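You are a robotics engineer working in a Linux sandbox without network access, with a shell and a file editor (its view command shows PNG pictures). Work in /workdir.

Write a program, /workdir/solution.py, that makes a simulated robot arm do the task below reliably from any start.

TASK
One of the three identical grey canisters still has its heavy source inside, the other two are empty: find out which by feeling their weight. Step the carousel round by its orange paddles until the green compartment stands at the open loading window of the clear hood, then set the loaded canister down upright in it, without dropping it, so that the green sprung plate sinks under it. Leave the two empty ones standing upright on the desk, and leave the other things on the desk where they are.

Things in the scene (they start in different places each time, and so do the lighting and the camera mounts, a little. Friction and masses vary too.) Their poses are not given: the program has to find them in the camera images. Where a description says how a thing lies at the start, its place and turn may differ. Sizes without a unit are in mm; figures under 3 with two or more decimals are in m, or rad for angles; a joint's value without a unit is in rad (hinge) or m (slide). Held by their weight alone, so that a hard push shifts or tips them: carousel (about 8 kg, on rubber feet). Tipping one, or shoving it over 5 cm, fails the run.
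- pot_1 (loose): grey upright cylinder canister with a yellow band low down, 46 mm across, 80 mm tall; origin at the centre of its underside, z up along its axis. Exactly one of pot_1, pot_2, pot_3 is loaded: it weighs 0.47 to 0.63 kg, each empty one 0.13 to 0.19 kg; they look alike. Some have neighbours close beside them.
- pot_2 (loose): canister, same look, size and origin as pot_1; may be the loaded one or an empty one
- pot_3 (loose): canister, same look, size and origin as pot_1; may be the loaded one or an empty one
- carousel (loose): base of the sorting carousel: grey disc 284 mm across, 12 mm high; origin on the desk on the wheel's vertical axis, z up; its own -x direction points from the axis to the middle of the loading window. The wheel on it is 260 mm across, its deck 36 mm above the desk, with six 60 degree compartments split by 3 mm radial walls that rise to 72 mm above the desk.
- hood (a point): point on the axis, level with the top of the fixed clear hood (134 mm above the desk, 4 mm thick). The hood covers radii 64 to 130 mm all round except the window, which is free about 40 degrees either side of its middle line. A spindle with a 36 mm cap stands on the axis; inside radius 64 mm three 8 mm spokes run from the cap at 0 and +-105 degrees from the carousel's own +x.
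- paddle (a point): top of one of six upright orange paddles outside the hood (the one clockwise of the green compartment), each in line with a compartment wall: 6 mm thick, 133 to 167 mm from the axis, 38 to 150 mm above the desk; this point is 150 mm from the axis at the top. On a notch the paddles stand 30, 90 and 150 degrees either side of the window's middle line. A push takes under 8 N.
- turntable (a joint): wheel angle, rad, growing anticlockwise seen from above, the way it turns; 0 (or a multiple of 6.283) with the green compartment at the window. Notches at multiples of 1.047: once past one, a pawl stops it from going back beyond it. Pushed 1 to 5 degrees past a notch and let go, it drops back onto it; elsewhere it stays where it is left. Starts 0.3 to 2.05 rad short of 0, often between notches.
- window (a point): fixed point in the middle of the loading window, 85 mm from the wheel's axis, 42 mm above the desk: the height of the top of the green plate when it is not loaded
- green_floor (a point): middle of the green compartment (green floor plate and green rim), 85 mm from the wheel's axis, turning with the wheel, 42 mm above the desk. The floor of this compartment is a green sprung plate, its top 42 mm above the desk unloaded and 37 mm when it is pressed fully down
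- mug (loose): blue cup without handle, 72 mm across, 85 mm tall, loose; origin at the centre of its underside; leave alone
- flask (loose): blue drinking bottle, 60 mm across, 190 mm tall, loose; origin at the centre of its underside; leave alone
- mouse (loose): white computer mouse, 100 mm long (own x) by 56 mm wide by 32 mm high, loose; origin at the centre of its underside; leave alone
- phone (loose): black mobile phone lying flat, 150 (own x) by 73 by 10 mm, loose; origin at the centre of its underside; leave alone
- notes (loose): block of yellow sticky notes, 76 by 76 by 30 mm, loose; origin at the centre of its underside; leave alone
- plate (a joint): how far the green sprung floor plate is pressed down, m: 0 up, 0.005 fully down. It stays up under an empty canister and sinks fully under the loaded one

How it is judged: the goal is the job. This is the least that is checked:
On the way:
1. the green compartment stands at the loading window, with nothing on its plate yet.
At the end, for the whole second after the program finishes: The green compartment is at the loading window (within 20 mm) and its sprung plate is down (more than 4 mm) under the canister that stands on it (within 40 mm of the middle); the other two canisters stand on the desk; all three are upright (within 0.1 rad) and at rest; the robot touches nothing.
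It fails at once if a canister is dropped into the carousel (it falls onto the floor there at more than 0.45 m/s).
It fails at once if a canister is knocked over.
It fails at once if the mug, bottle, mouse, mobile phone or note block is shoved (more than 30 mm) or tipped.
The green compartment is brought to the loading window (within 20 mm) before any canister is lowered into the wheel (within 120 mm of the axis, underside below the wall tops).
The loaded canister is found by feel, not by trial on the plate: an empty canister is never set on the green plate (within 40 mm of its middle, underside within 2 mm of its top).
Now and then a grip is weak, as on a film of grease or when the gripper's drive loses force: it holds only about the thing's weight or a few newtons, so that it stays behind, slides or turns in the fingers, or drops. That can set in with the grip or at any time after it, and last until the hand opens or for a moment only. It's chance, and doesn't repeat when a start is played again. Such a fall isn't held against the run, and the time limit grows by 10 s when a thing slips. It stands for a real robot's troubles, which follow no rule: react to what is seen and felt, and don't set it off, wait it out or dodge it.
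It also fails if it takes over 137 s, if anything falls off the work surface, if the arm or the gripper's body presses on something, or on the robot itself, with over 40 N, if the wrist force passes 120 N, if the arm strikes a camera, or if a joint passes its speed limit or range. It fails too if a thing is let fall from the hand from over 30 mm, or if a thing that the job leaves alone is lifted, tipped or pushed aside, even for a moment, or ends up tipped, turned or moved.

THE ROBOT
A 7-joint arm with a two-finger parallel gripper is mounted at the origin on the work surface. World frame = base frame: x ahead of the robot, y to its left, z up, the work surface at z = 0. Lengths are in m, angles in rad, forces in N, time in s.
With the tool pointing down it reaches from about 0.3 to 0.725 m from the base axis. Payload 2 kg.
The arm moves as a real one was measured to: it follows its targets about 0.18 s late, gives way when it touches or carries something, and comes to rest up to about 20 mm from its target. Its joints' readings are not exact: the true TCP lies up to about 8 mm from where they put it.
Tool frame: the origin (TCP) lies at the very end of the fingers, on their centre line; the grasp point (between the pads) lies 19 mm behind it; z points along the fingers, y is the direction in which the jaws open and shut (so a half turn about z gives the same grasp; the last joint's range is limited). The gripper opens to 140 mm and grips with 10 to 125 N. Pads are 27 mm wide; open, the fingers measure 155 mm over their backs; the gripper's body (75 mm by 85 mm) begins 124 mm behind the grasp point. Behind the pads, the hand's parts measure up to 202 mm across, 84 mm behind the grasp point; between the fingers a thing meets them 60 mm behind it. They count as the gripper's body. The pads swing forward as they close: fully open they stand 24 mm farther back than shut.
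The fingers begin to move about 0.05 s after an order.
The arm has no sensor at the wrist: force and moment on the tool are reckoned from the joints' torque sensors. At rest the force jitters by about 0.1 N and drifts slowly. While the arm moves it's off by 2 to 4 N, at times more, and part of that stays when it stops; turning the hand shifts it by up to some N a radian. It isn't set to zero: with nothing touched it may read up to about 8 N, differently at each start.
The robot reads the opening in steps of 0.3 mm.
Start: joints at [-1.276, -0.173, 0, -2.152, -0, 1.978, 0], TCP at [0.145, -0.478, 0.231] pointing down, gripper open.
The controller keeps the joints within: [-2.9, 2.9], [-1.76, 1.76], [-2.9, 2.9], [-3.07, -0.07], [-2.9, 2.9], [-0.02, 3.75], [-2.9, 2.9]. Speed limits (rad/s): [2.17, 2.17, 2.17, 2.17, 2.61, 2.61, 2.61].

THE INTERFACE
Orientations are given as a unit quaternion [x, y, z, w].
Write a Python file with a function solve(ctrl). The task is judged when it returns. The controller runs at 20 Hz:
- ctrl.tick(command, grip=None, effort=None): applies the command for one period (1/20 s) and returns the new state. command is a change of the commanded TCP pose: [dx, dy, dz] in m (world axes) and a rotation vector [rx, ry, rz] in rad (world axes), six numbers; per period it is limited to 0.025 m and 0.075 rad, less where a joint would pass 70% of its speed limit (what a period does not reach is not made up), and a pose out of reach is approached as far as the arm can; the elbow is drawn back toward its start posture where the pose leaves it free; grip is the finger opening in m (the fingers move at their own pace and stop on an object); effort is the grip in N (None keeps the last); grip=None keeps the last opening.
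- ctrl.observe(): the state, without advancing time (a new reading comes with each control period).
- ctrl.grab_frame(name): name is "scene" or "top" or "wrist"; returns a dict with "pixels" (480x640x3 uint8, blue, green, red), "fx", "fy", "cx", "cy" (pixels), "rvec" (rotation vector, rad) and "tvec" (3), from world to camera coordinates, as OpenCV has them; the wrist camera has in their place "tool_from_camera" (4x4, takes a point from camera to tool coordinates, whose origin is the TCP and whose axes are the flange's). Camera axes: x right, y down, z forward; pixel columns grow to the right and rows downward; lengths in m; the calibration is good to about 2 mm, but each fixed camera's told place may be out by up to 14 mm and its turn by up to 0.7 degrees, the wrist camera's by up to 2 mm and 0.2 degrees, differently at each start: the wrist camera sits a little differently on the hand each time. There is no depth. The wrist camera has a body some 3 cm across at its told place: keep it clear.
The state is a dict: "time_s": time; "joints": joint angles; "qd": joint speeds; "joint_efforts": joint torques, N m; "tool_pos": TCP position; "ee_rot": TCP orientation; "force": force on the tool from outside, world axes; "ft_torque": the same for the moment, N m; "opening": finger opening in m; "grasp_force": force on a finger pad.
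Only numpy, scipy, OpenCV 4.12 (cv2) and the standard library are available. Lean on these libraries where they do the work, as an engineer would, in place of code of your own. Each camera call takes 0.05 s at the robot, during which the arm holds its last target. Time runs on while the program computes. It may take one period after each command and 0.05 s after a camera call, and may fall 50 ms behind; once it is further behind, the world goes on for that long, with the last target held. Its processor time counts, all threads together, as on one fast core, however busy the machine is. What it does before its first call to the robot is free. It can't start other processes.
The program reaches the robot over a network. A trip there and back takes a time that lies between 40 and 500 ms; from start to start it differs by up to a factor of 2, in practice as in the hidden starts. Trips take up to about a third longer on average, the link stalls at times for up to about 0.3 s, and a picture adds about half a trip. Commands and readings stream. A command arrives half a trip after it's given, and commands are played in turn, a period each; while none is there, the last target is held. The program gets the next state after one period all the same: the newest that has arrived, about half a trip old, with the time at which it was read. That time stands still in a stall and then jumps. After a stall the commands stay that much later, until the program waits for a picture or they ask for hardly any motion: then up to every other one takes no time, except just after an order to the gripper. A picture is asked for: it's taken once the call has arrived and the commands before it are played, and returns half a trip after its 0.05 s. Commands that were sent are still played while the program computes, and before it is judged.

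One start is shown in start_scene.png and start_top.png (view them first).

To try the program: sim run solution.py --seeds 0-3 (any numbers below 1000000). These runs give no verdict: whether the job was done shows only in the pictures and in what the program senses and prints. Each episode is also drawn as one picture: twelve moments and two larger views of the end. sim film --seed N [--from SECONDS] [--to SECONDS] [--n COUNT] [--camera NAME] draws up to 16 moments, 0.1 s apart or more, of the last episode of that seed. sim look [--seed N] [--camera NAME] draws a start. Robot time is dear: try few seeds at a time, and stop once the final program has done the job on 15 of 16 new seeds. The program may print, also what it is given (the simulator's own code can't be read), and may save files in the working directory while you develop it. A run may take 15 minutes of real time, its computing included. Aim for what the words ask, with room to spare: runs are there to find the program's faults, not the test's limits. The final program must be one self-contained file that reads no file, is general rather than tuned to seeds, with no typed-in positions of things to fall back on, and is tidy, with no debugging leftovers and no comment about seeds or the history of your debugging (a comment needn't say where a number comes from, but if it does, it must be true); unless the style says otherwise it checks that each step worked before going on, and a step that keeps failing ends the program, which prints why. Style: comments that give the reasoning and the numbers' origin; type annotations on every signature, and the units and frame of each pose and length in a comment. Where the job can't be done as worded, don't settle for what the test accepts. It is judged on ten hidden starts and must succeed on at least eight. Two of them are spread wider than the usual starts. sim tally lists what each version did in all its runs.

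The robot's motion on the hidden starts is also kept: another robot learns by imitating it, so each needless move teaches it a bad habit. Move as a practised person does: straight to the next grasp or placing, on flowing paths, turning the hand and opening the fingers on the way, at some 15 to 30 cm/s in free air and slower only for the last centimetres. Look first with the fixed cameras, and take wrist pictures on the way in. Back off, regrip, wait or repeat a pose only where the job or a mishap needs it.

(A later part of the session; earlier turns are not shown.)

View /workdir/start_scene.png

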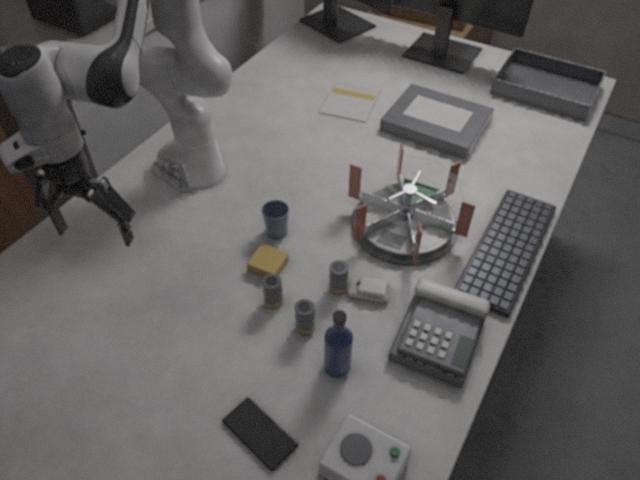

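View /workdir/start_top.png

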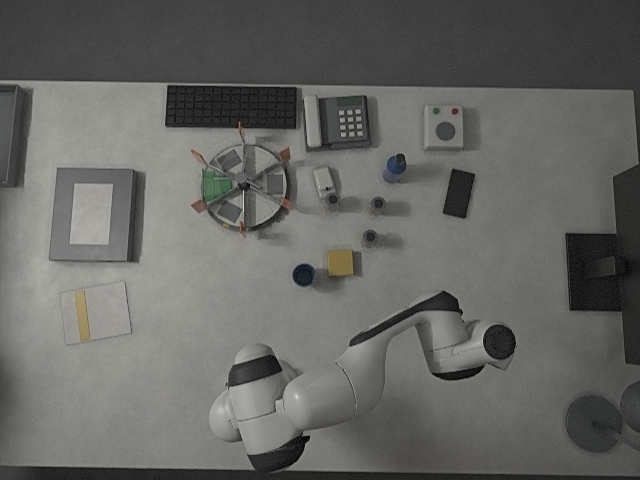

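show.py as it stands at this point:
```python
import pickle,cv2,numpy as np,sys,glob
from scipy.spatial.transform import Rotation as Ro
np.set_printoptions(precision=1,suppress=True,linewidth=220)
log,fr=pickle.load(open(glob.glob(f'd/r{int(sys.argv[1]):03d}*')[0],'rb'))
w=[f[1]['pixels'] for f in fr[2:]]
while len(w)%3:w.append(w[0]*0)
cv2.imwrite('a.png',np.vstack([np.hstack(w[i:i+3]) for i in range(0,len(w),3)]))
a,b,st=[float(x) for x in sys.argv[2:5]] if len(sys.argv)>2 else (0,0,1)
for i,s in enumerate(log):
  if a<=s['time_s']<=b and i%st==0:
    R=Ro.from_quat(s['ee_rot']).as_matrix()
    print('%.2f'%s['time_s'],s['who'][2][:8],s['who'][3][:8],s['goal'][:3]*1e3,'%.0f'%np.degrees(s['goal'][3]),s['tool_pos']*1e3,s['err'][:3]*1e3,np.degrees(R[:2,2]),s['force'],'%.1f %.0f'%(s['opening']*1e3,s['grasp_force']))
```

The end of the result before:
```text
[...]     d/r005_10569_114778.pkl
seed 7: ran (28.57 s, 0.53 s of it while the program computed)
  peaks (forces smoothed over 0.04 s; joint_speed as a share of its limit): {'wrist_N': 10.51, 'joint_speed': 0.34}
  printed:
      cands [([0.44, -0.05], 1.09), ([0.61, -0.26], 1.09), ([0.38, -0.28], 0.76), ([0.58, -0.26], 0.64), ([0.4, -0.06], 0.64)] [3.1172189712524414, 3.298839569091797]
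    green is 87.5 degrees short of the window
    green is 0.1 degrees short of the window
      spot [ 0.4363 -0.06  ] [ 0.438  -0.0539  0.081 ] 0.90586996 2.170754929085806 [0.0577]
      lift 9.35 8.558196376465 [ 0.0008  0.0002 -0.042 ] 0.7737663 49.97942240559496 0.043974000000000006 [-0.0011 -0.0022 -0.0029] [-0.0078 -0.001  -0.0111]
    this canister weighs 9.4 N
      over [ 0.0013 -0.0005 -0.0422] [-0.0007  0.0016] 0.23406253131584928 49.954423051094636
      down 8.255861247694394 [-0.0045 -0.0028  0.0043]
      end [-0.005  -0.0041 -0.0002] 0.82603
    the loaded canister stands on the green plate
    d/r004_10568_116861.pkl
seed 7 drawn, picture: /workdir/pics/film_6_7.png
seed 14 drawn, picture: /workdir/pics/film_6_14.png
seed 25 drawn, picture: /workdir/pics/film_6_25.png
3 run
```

```bash
cd /workdir; cat > t6.py <<'E'
import pickle,glob,sys,numpy as np
np.set_printoptions(precision=2,suppress=True,linewidth=220)
for k in sys.argv[1:]:
  log,fr=pickle.load(open(glob.glob(f'd/r{int(k):03d}*')[0],'rb'))
  i0=[i for i,s in enumerate(log) if 'weigh' in s['who']][0]
  for s in log[i0-34:i0+70:2]:
    p=s['tool_pos'];r=p[:2]/np.linalg.norm(p[:2]);t=np.array([-r[1],r[0]]);F=s['force'];M=s['ft_torque']
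    print('%.2f'%s['time_s'],s['who'][3][:5],(p*1e3).round(1),np.array([F[2],M[:2]@t,F[:2]@r,-F[2]-9.5*M[:2]@t-.35*F[:2]@r]),s['qd'][[1,3,5]],round(s['grasp_force']),s['joint_efforts'][[1,3,5]])
E
python3 t6.py 4 5; python3 show.py 3
```

View /workdir/a.png

View /workdir/pics/film_6_7.png

```text
15.50 spot [447.5  35.2 167.2] [ 0.08  0.12 -1.58 -0.65] [-0.05 -0.18  0.13] 0 [-24.41  23.64   3.65]
15.60 spot [445.8  13.4 163. ] [ 1.06  0.09 -1.81 -1.32] [-0.04 -0.14  0.12] 0 [-23.15  22.61   3.56]
15.71 spot [444.5  -9.3 158. ] [ 1.37  0.06 -1.04 -1.57] [ 0.   -0.14  0.19] 0 [-22.21  21.98   3.45]
15.80 spot [442.8 -29.4 152.4] [ 0.25  0.29 -3.01 -1.95] [ 0.   -0.18  0.24] 0 [-21.56  23.     3.96]
15.90 spot [439.8 -48.2 144.9] [ 1.58  0.09 -1.53 -1.94] [ 0.03 -0.21  0.28] 0 [-20.04  21.71   3.49]
16.00 spot [436.5 -59.5 136. ] [ 1.29 -0.14  0.34 -0.05] [ 0.06 -0.2   0.26] 0 [-20.35  21.26   3.08]
16.63 pick_ [431.8 -58.6 119.8] [ 0.47  0.06 -1.11 -0.67] [-0.   -0.01  0.01] 0 [-21.55  21.83   3.53]
16.73 pick_ [431.7 -58.6 119.6] [ 0.27  0.06 -0.94 -0.51] [ 0. -0. -0.] 0 [-21.66  21.87   3.55]
16.82 pick_ [431.6 -58.8 119.6] [-0.03  0.01 -0.4   0.04] [-0. -0.  0.] 0 [-21.67  21.72   3.47]
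16.93 pick_ [431.7 -58.8 119.6] [-0.12  0.04 -0.53 -0.04] [0. 0. 0.] 0 [-21.7   21.88   3.52]
17.02 pick_ [432.  -59.  119.5] [-0.31  0.09 -0.83 -0.24] [ 0.02 -0.    0.04] 0 [-21.56  22.3    3.63]
17.12 pick_ [433.5 -59.6 118.5] [-0.55  0.19 -1.37 -0.76] [ 0.07 -0.01  0.11] 0 [-21.16  21.99   3.81]
17.23 pick_ [435.8 -59.7 114.2] [ 2.4  -0.01 -0.83 -2.  ] [ 0.15 -0.07  0.26] 0 [-19.48  19.78   3.27]
17.33 pick_ [438.  -58.4 103.5] [ 1.81  0.21 -2.56 -2.86] [ 0.25 -0.13  0.4 ] 0 [-20.45  20.59   3.71]
17.43 pick_ [438.8 -56.6  89. ] [ 1.76 -0.02 -0.56 -1.4 ] [ 0.32 -0.14  0.45] 0 [-21.64  19.9    3.28]
17.52 pick_ [438.5 -55.7  74.5] [ 0.32  0.02 -0.62 -0.34] [ 0.34 -0.11  0.41] 0 [-23.67  20.4    3.42]
17.62 pick_ [437.6 -55.7  60.4] [ 2.15 -0.12 -0.01 -0.96] [ 0.29 -0.05  0.28] 0 [-24.42  19.33   3.09]
17.73 pick_ [437.  -56.1  50. ] [-0.28  0.17 -1.9  -0.69] [ 0.19 -0.01  0.16] 0 [-26.66  20.75   3.83]
17.82 pick_ [437.  -56.3  45.2] [-0.94  0.17 -1.51 -0.14] [0.1  0.   0.08] 0 [-27.    20.72   3.81]
17.93 pick_ [436.9 -56.3  43.1] [ 0.56  0.19 -2.35 -1.52] [0.02 0.   0.01] 0 [-26.09  20.23   3.77]
18.02 pick_ [437.1 -56.2  43.1] [ 1.45  0.16 -2.34 -2.13] [-0. -0.  0.] 0 [-25.64  19.93   3.69]
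18.12 weigh [437.3 -55.4  43.2] [ 2.11  0.55 -3.69 -6.09] [-0.02 -0.01  0.07] 1 [-25.53  20.1    3.7 ]
18.23 weigh [438.2 -55.3  43.7] [ 1.65  0.48 -3.22 -5.12] [-0.   -0.01  0.01] 50 [-26.06  20.54   3.86]
18.32 weigh [438.2 -55.2  43.7] [ 1.49  0.41 -3.05 -4.3 ] [-0. -0. -0.] 51 [-25.98  20.35   3.79]
18.43 weigh [438.2 -55.2  43.7] [ 0.6   0.39 -2.98 -3.23] [-0.  0. -0.] 50 [-25.96  20.33   3.77]
18.52 weigh [438.2 -55.2  43.7] [-0.3   0.39 -2.93 -2.37] [ 0. -0. -0.] 50 [-27.15  20.94   2.94]
18.62 weigh [438.  -55.2  43.8] [-2.71 -0.01 -1.9   3.48] [-0.   -0.   -0.03] 50 [-28.7   22.03   2.34]
18.73 weigh [436.  -55.2  43.8] [-4.18 -0.11 -0.9   5.56] [-0.02  0.   -0.1 ] 50 [-29.31  22.23   2.21]
18.82 pick_ [432.8 -55.1  44.4] [-5.89 -0.1  -0.05  6.87] [-0.05 -0.   -0.12] 50 [-30.18  22.87   2.25]
18.93 pick_ [430.7 -54.8  46.5] [-6.02  0.03 -1.27  6.13] [-0.09 -0.   -0.11] 50 [-30.4   24.07   2.58]
19.02 pick_ [429.9 -54.6  50.1] [-7.88  0.04 -0.73  7.75] [-0.1   0.   -0.09] 50 [-30.4   24.53   2.68]
19.12 pick_ [430.1 -54.5  53.7] [-8.05 -0.07  0.24  8.66] [-0.08  0.   -0.05] 50 [-29.56  23.9    2.45]
19.23 pick_ [430.4 -54.5  56. ] [-7.44 -0.07  0.25  8.  ] [-0.04 -0.   -0.02] 50 [-29.16  23.73   2.41]
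19.32 pick_ [430.6 -54.6  56.8] [-7.51 -0.07  0.26  8.13] [-0.  0. -0.] 50 [-29.39  23.82   2.41]
19.43 pick_ [430.5 -54.6  56.8] [-8.04 -0.07  0.34  8.55] [-0. -0. -0.] 50 [-29.47  23.91   2.47]
20.01 load [430.4 -55.   56.9] [-8.05  0.01 -0.36  8.11] [0. 0. 0.] 50 [-29.6   24.2    2.58]
20.11 load [430.4 -55.   56.9] [-8.13 -0.01 -0.06  8.23] [ 0. -0.  0.] 50 [-29.61  24.16   2.55]
20.22 load [430.4 -55.   56.9] [-8.07 -0.02 -0.15  8.27] [-0.  0.  0.] 50 [-29.58  24.14   2.54]
20.31 load [430.4 -55.   56.9] [-8.09 -0.02  0.04  8.22] [-0. -0. -0.] 50 [-29.61  24.15   2.54]
20.41 load [430.3 -55.   56.9] [-7.89 -0.04 -0.16  8.36] [-0.   -0.   -0.01] 50 [-29.89  24.47   2.48]
20.51 load [429.9 -54.9  57.5] [-7.57 -0.07 -0.25  8.36] [-0.02  0.05 -0.12] 50 [-30.75  25.15   2.42]
20.61 load [429.6 -54.7  62.1] [-7.97 -0.01 -0.8   8.32] [-0.1   0.14 -0.32] 50 [-31.88  26.26   2.6 ]
20.71 load [430.6 -54.7  73.5] [-8.38  0.14 -2.66  8.01] [-0.22  0.26 -0.54] 50 [-32.63  27.72   2.95]
20.81 load [432.9 -54.8  93.2] [-8.68 -0.02 -1.01  9.25] [-0.33  0.36 -0.72] 50 [-32.13  27.9    2.71]
20.91 load [435.8 -54.9 120.1] [-8.08  0.12 -2.37  7.72] [-0.4   0.43 -0.81] 50 [-30.53  28.59   2.98]
21.01 load [438.3 -55.1 150.9] [-5.97  0.1  -2.26  5.81] [-0.4   0.45 -0.79] 50 [-27.61  27.83   2.78]
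21.11 load [439.8 -54.6 181. ] [-5.44 -0.08 -0.4   6.37] [-0.34  0.42 -0.69] 50 [-25.54  27.11   2.36]
21.21 load [440.6 -52.1 206.8] [-3.64 -0.07 -0.79  4.61] [-0.24  0.36 -0.54] 50 [-23.31  26.38   2.21]
21.31 load [441.4 -46.2 226.5] [-5.45  0.13 -1.66  4.77] [-0.13  0.3  -0.4 ] 50 [-23.61  27.79   2.62]
21.41 load [443.  -36.5 240.2] [-3.61  0.07 -1.81  3.54] [-0.04  0.24 -0.27] 50 [-22.81  27.07   2.39]
21.51 load [445.4 -22.7 248.8] [-5.71  0.05 -0.97  5.62] [ 0.    0.16 -0.14] 50 [-23.69  28.15   2.47]
21.61 load [447.8  -4.6 253.4] [-5.74  0.02 -0.44  5.7 ] [ 0.01  0.09 -0.04] 50 [-22.87  28.19   2.42]
16.00 spot [513.7  38.5 179. ] [-0.64 -0.21  0.83  2.34] [-0.35 -0.66  0.26] 0 [-33.82  22.94   3.28]
16.11 spot [493.7  37.7 169. ] [-0.85  0.09  1.68 -0.57] [-0.46 -0.73  0.25] 0 [-31.47  23.27   3.45]
16.21 spot [475.3  33.2 161.8] [ 0.12  0.09  1.24 -1.41] [-0.46 -0.68  0.22] 0 [-27.99  22.86   3.38]
16.30 spot [460.8  24.6 156. ] [ 0.27  0.01  0.22 -0.42] [-0.39 -0.6   0.24] 0 [-25.23  22.46   3.39]
16.40 spot [448.4  11.3 148.6] [-0.19  0.32  1.97 -3.58] [-0.27 -0.52  0.3 ] 0 [-23.67  22.05   3.5 ]
16.51 spot [438.7  -1.4 137.9] [ 1.88  0.    0.79 -2.18] [-0.09 -0.4   0.33] 0 [-21.66  21.41   3.17]
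17.24 pick_ [427.8  -6.8 120.5] [ 0.43 -0.    1.38 -0.89] [ 0. -0.  0.] 0 [-23.35  22.19   3.28]
17.35 pick_ [427.8  -6.8 120.5] [ 0.77  0.01  1.37 -1.31] [-0. -0.  0.] 0 [-23.31  22.14   3.28]
17.45 pick_ [427.8  -6.8 120.5] [ 0.65  0.01  1.5  -1.3 ] [0. 0. 0.] 0 [-23.3   22.15   3.28]
17.55 pick_ [427.9  -6.8 120.5] [ 0.49  0.    1.25 -0.97] [ 0. -0.  0.] 0 [-23.31  22.15   3.27]
17.65 pick_ [427.9  -6.8 120.5] [ 0.56 -0.01  1.43 -0.97] [-0.  0. -0.] 0 [-23.3   22.13   3.26]
17.75 pick_ [427.9  -6.9 120.5] [ 1.16 -0.04  1.31 -1.25] [ 0.   -0.    0.01] 0 [-22.58  21.56   3.23]
17.85 pick_ [428.5  -7.4 120.6] [ 1.24 -0.04  1.46 -1.4 ] [-0.   -0.02  0.06] 0 [-21.14  20.39   3.24]
17.95 pick_ [429.7  -7.6 118.5] [ 3.6  -0.28  0.52 -1.15] [ 0.04 -0.11  0.23] 0 [-18.35  18.73   2.85]
18.05 pick_ [430.5  -6.9 110.8] [ 1.93 -0.01  1.43 -2.32] [ 0.15 -0.18  0.38] 0 [-19.2   19.48   3.17]
18.15 pick_ [430.2  -5.8  97.8] [ 1.42  0.1   2.35 -3.21] [ 0.26 -0.19  0.45] 0 [-20.29  19.56   3.23]
18.25 pick_ [429.3  -5.2  82.3] [ 0.27 -0.05  0.77 -0.07] [ 0.31 -0.14  0.43] 0 [-22.29  20.51   3.35]
18.35 pick_ [428.2  -5.3  68. ] [ 1.68 -0.26  0.25  0.68] [ 0.29 -0.07  0.31] 0 [-23.1   19.75   3.09]
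18.45 pick_ [427.7  -5.8  57.7] [-0.19 -0.38 -1.53  4.29] [ 0.21 -0.02  0.19] 0 [-24.58  20.42   3.31]
18.55 pick_ [427.8  -6.3  51.7] [ 1.02 -0.27 -0.06  1.56] [ 0.12 -0.    0.1 ] 0 [-24.58  19.35   3.19]
18.65 pick_ [427.7  -6.7  49. ] [ 0.73 -0.02  1.98 -1.28] [0.03 0.   0.02] 0 [-24.62  18.84   3.24]
18.75 weigh [427.7  -6.8  48.7] [ 0.99  0.05  2.15 -2.24] [ 0.   -0.    0.01] 0 [-24.52  18.74   3.24]
18.85 weigh [427.8  -6.9  48.8] [ 0.71  0.05  1.94 -1.87] [ 0. -0.  0.] 0 [-24.54  18.86   3.29]
18.95 weigh [428.4  -6.8  49.4] [-3.91 -0.09  2.81  3.78] [ 0.02 -0.02  0.  ] 50 [-24.71  19.1    3.34]
19.05 weigh [428.2  -6.8  49.2] [ 2.47  0.28  1.39 -5.6 ] [-0.  0. -0.] 51 [-24.29  18.63   3.21]
19.15 weigh [428.2  -6.8  49.2] [ 2.32  0.26  1.47 -5.33] [ 0. -0.  0.] 51 [-24.22  18.62   3.18]
19.25 weigh [428.2  -6.8  49.2] [ 2.46  0.23  1.5  -5.15] [ 0. -0.  0.] 51 [-25.12  19.04   2.38]
19.35 weigh [428.2  -6.8  49.3] [-1.87 -0.28  3.3   3.36] [-0.   -0.   -0.01] 50 [-26.66  19.94   1.57]
19.45 pick_ [426.6  -6.8  49.4] [-4.28 -0.23  1.77  5.83] [-0.03 -0.   -0.11] 50 [-27.82  21.56   1.91]
19.55 pick_ [423.2  -6.9  50.1] [-6.39  0.14  1.77  4.46] [-0.05  0.   -0.13] 50 [-29.23  23.04   2.44]
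19.65 pick_ [421.   -6.8  52.3] [-6.84  0.06  1.28  5.84] [-0.09  0.   -0.12] 50 [-29.13  23.79   2.47]
19.75 pick_ [420.3  -6.8  56. ] [-6.53 -0.04  0.57  6.73] [-0.11  0.01 -0.1 ] 50 [-28.22  23.77   2.42]
19.85 pick_ [420.5  -6.7  59.8] [-6.69 -0.08  0.38  7.31] [-0.08  0.   -0.05] 50 [-27.56  23.77   2.41]
19.94 pick_ [420.8  -6.7  61.9] [-7.17  0.02  0.64  6.76] [-0.04 -0.   -0.03] 50 [-27.71  23.94   2.52]
20.05 pick_ [421.   -6.7  62.9] [-8.11  0.07  0.73  7.19] [-0.01  0.   -0.  ] 50 [-28.19  24.26   2.63]
20.15 pick_ [421.   -6.8  62.9] [-7.74  0.06  0.99  6.83] [-0. -0. -0.] 50 [-28.14  24.17   2.61]
20.89 load [420.9  -7.   62.9] [-7.71  0.1   1.38  6.25] [-0.  0.  0.] 50 [-28.05  23.93   2.58]
20.99 load [420.9  -7.   62.9] [-7.62  0.1   1.42  6.13] [-0. -0. -0.] 50 [-28.04  23.92   2.57]
21.09 load [420.9  -7.1  62.9] [-7.64  0.1   1.41  6.17] [ 0. -0.  0.] 50 [-28.01  23.89   2.57]
21.18 load [420.9  -7.1  62.9] [-7.63  0.09  1.39  6.24] [ 0.  0. -0.] 50 [-28.01  23.91   2.56]
21.29 load [420.9  -7.   62.9] [-7.52  0.09  1.33  6.17] [-0.  0. -0.] 50 [-28.01  23.9    2.56]
21.39 load [420.8  -7.   62.8] [-7.4   0.09  1.53  6.  ] [-0.    0.   -0.01] 50 [-28.33  24.2    2.52]
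21.49 load [420.4  -7.   63.4] [-8.42  0.19  2.12  5.84] [-0.02  0.04 -0.1 ] 50 [-29.68  25.28   2.65]
21.59 load [420.1  -6.7  67.4] [-8.88  0.16  1.49  6.86] [-0.09  0.14 -0.29] 50 [-30.79  26.31   2.71]
21.69 load [421.1  -6.4  77.8] [-8.59  0.05  1.41  7.62] [-0.19  0.25 -0.5 ] 50 [-31.07  26.82   2.62]
21.79 load [423.3  -6.1  96.1] [-6.58 -0.19  0.85  8.04] [-0.3   0.36 -0.69] 50 [-29.7   26.49   2.28]
21.89 load [426.2  -5.8 121.6] [-6.68 -0.04  2.15  6.3 ] [-0.38  0.43 -0.79] 50 [-28.74  26.78   2.33]
21.99 load [428.6  -5.7 151.2] [-6.09 -0.08  1.99  6.17] [-0.38  0.46 -0.8 ] 50 [-26.86  27.     2.25]
22.09 load [430.   -5.7 181.6] [-6.66  0.08  2.08  5.19] [-0.33  0.47 -0.75] 50 [-25.55  27.64   2.41]
22.18 load [430.9  -5.2 207.6] [-5.22  0.02  0.88  4.77] [-0.25  0.45 -0.63] 50 [-23.46  27.27   2.37]
22.28 load [432.3  -2.7 230.9] [-5.91  0.05 -0.05  5.41] [-0.13  0.38 -0.44] 50 [-22.57  27.61   2.54]
22.39 load [435.    3.4 247.7] [-3.29 -0.14  0.16  4.6 ] [-0.    0.27 -0.23] 50 [-20.97  26.14   2.07]
```

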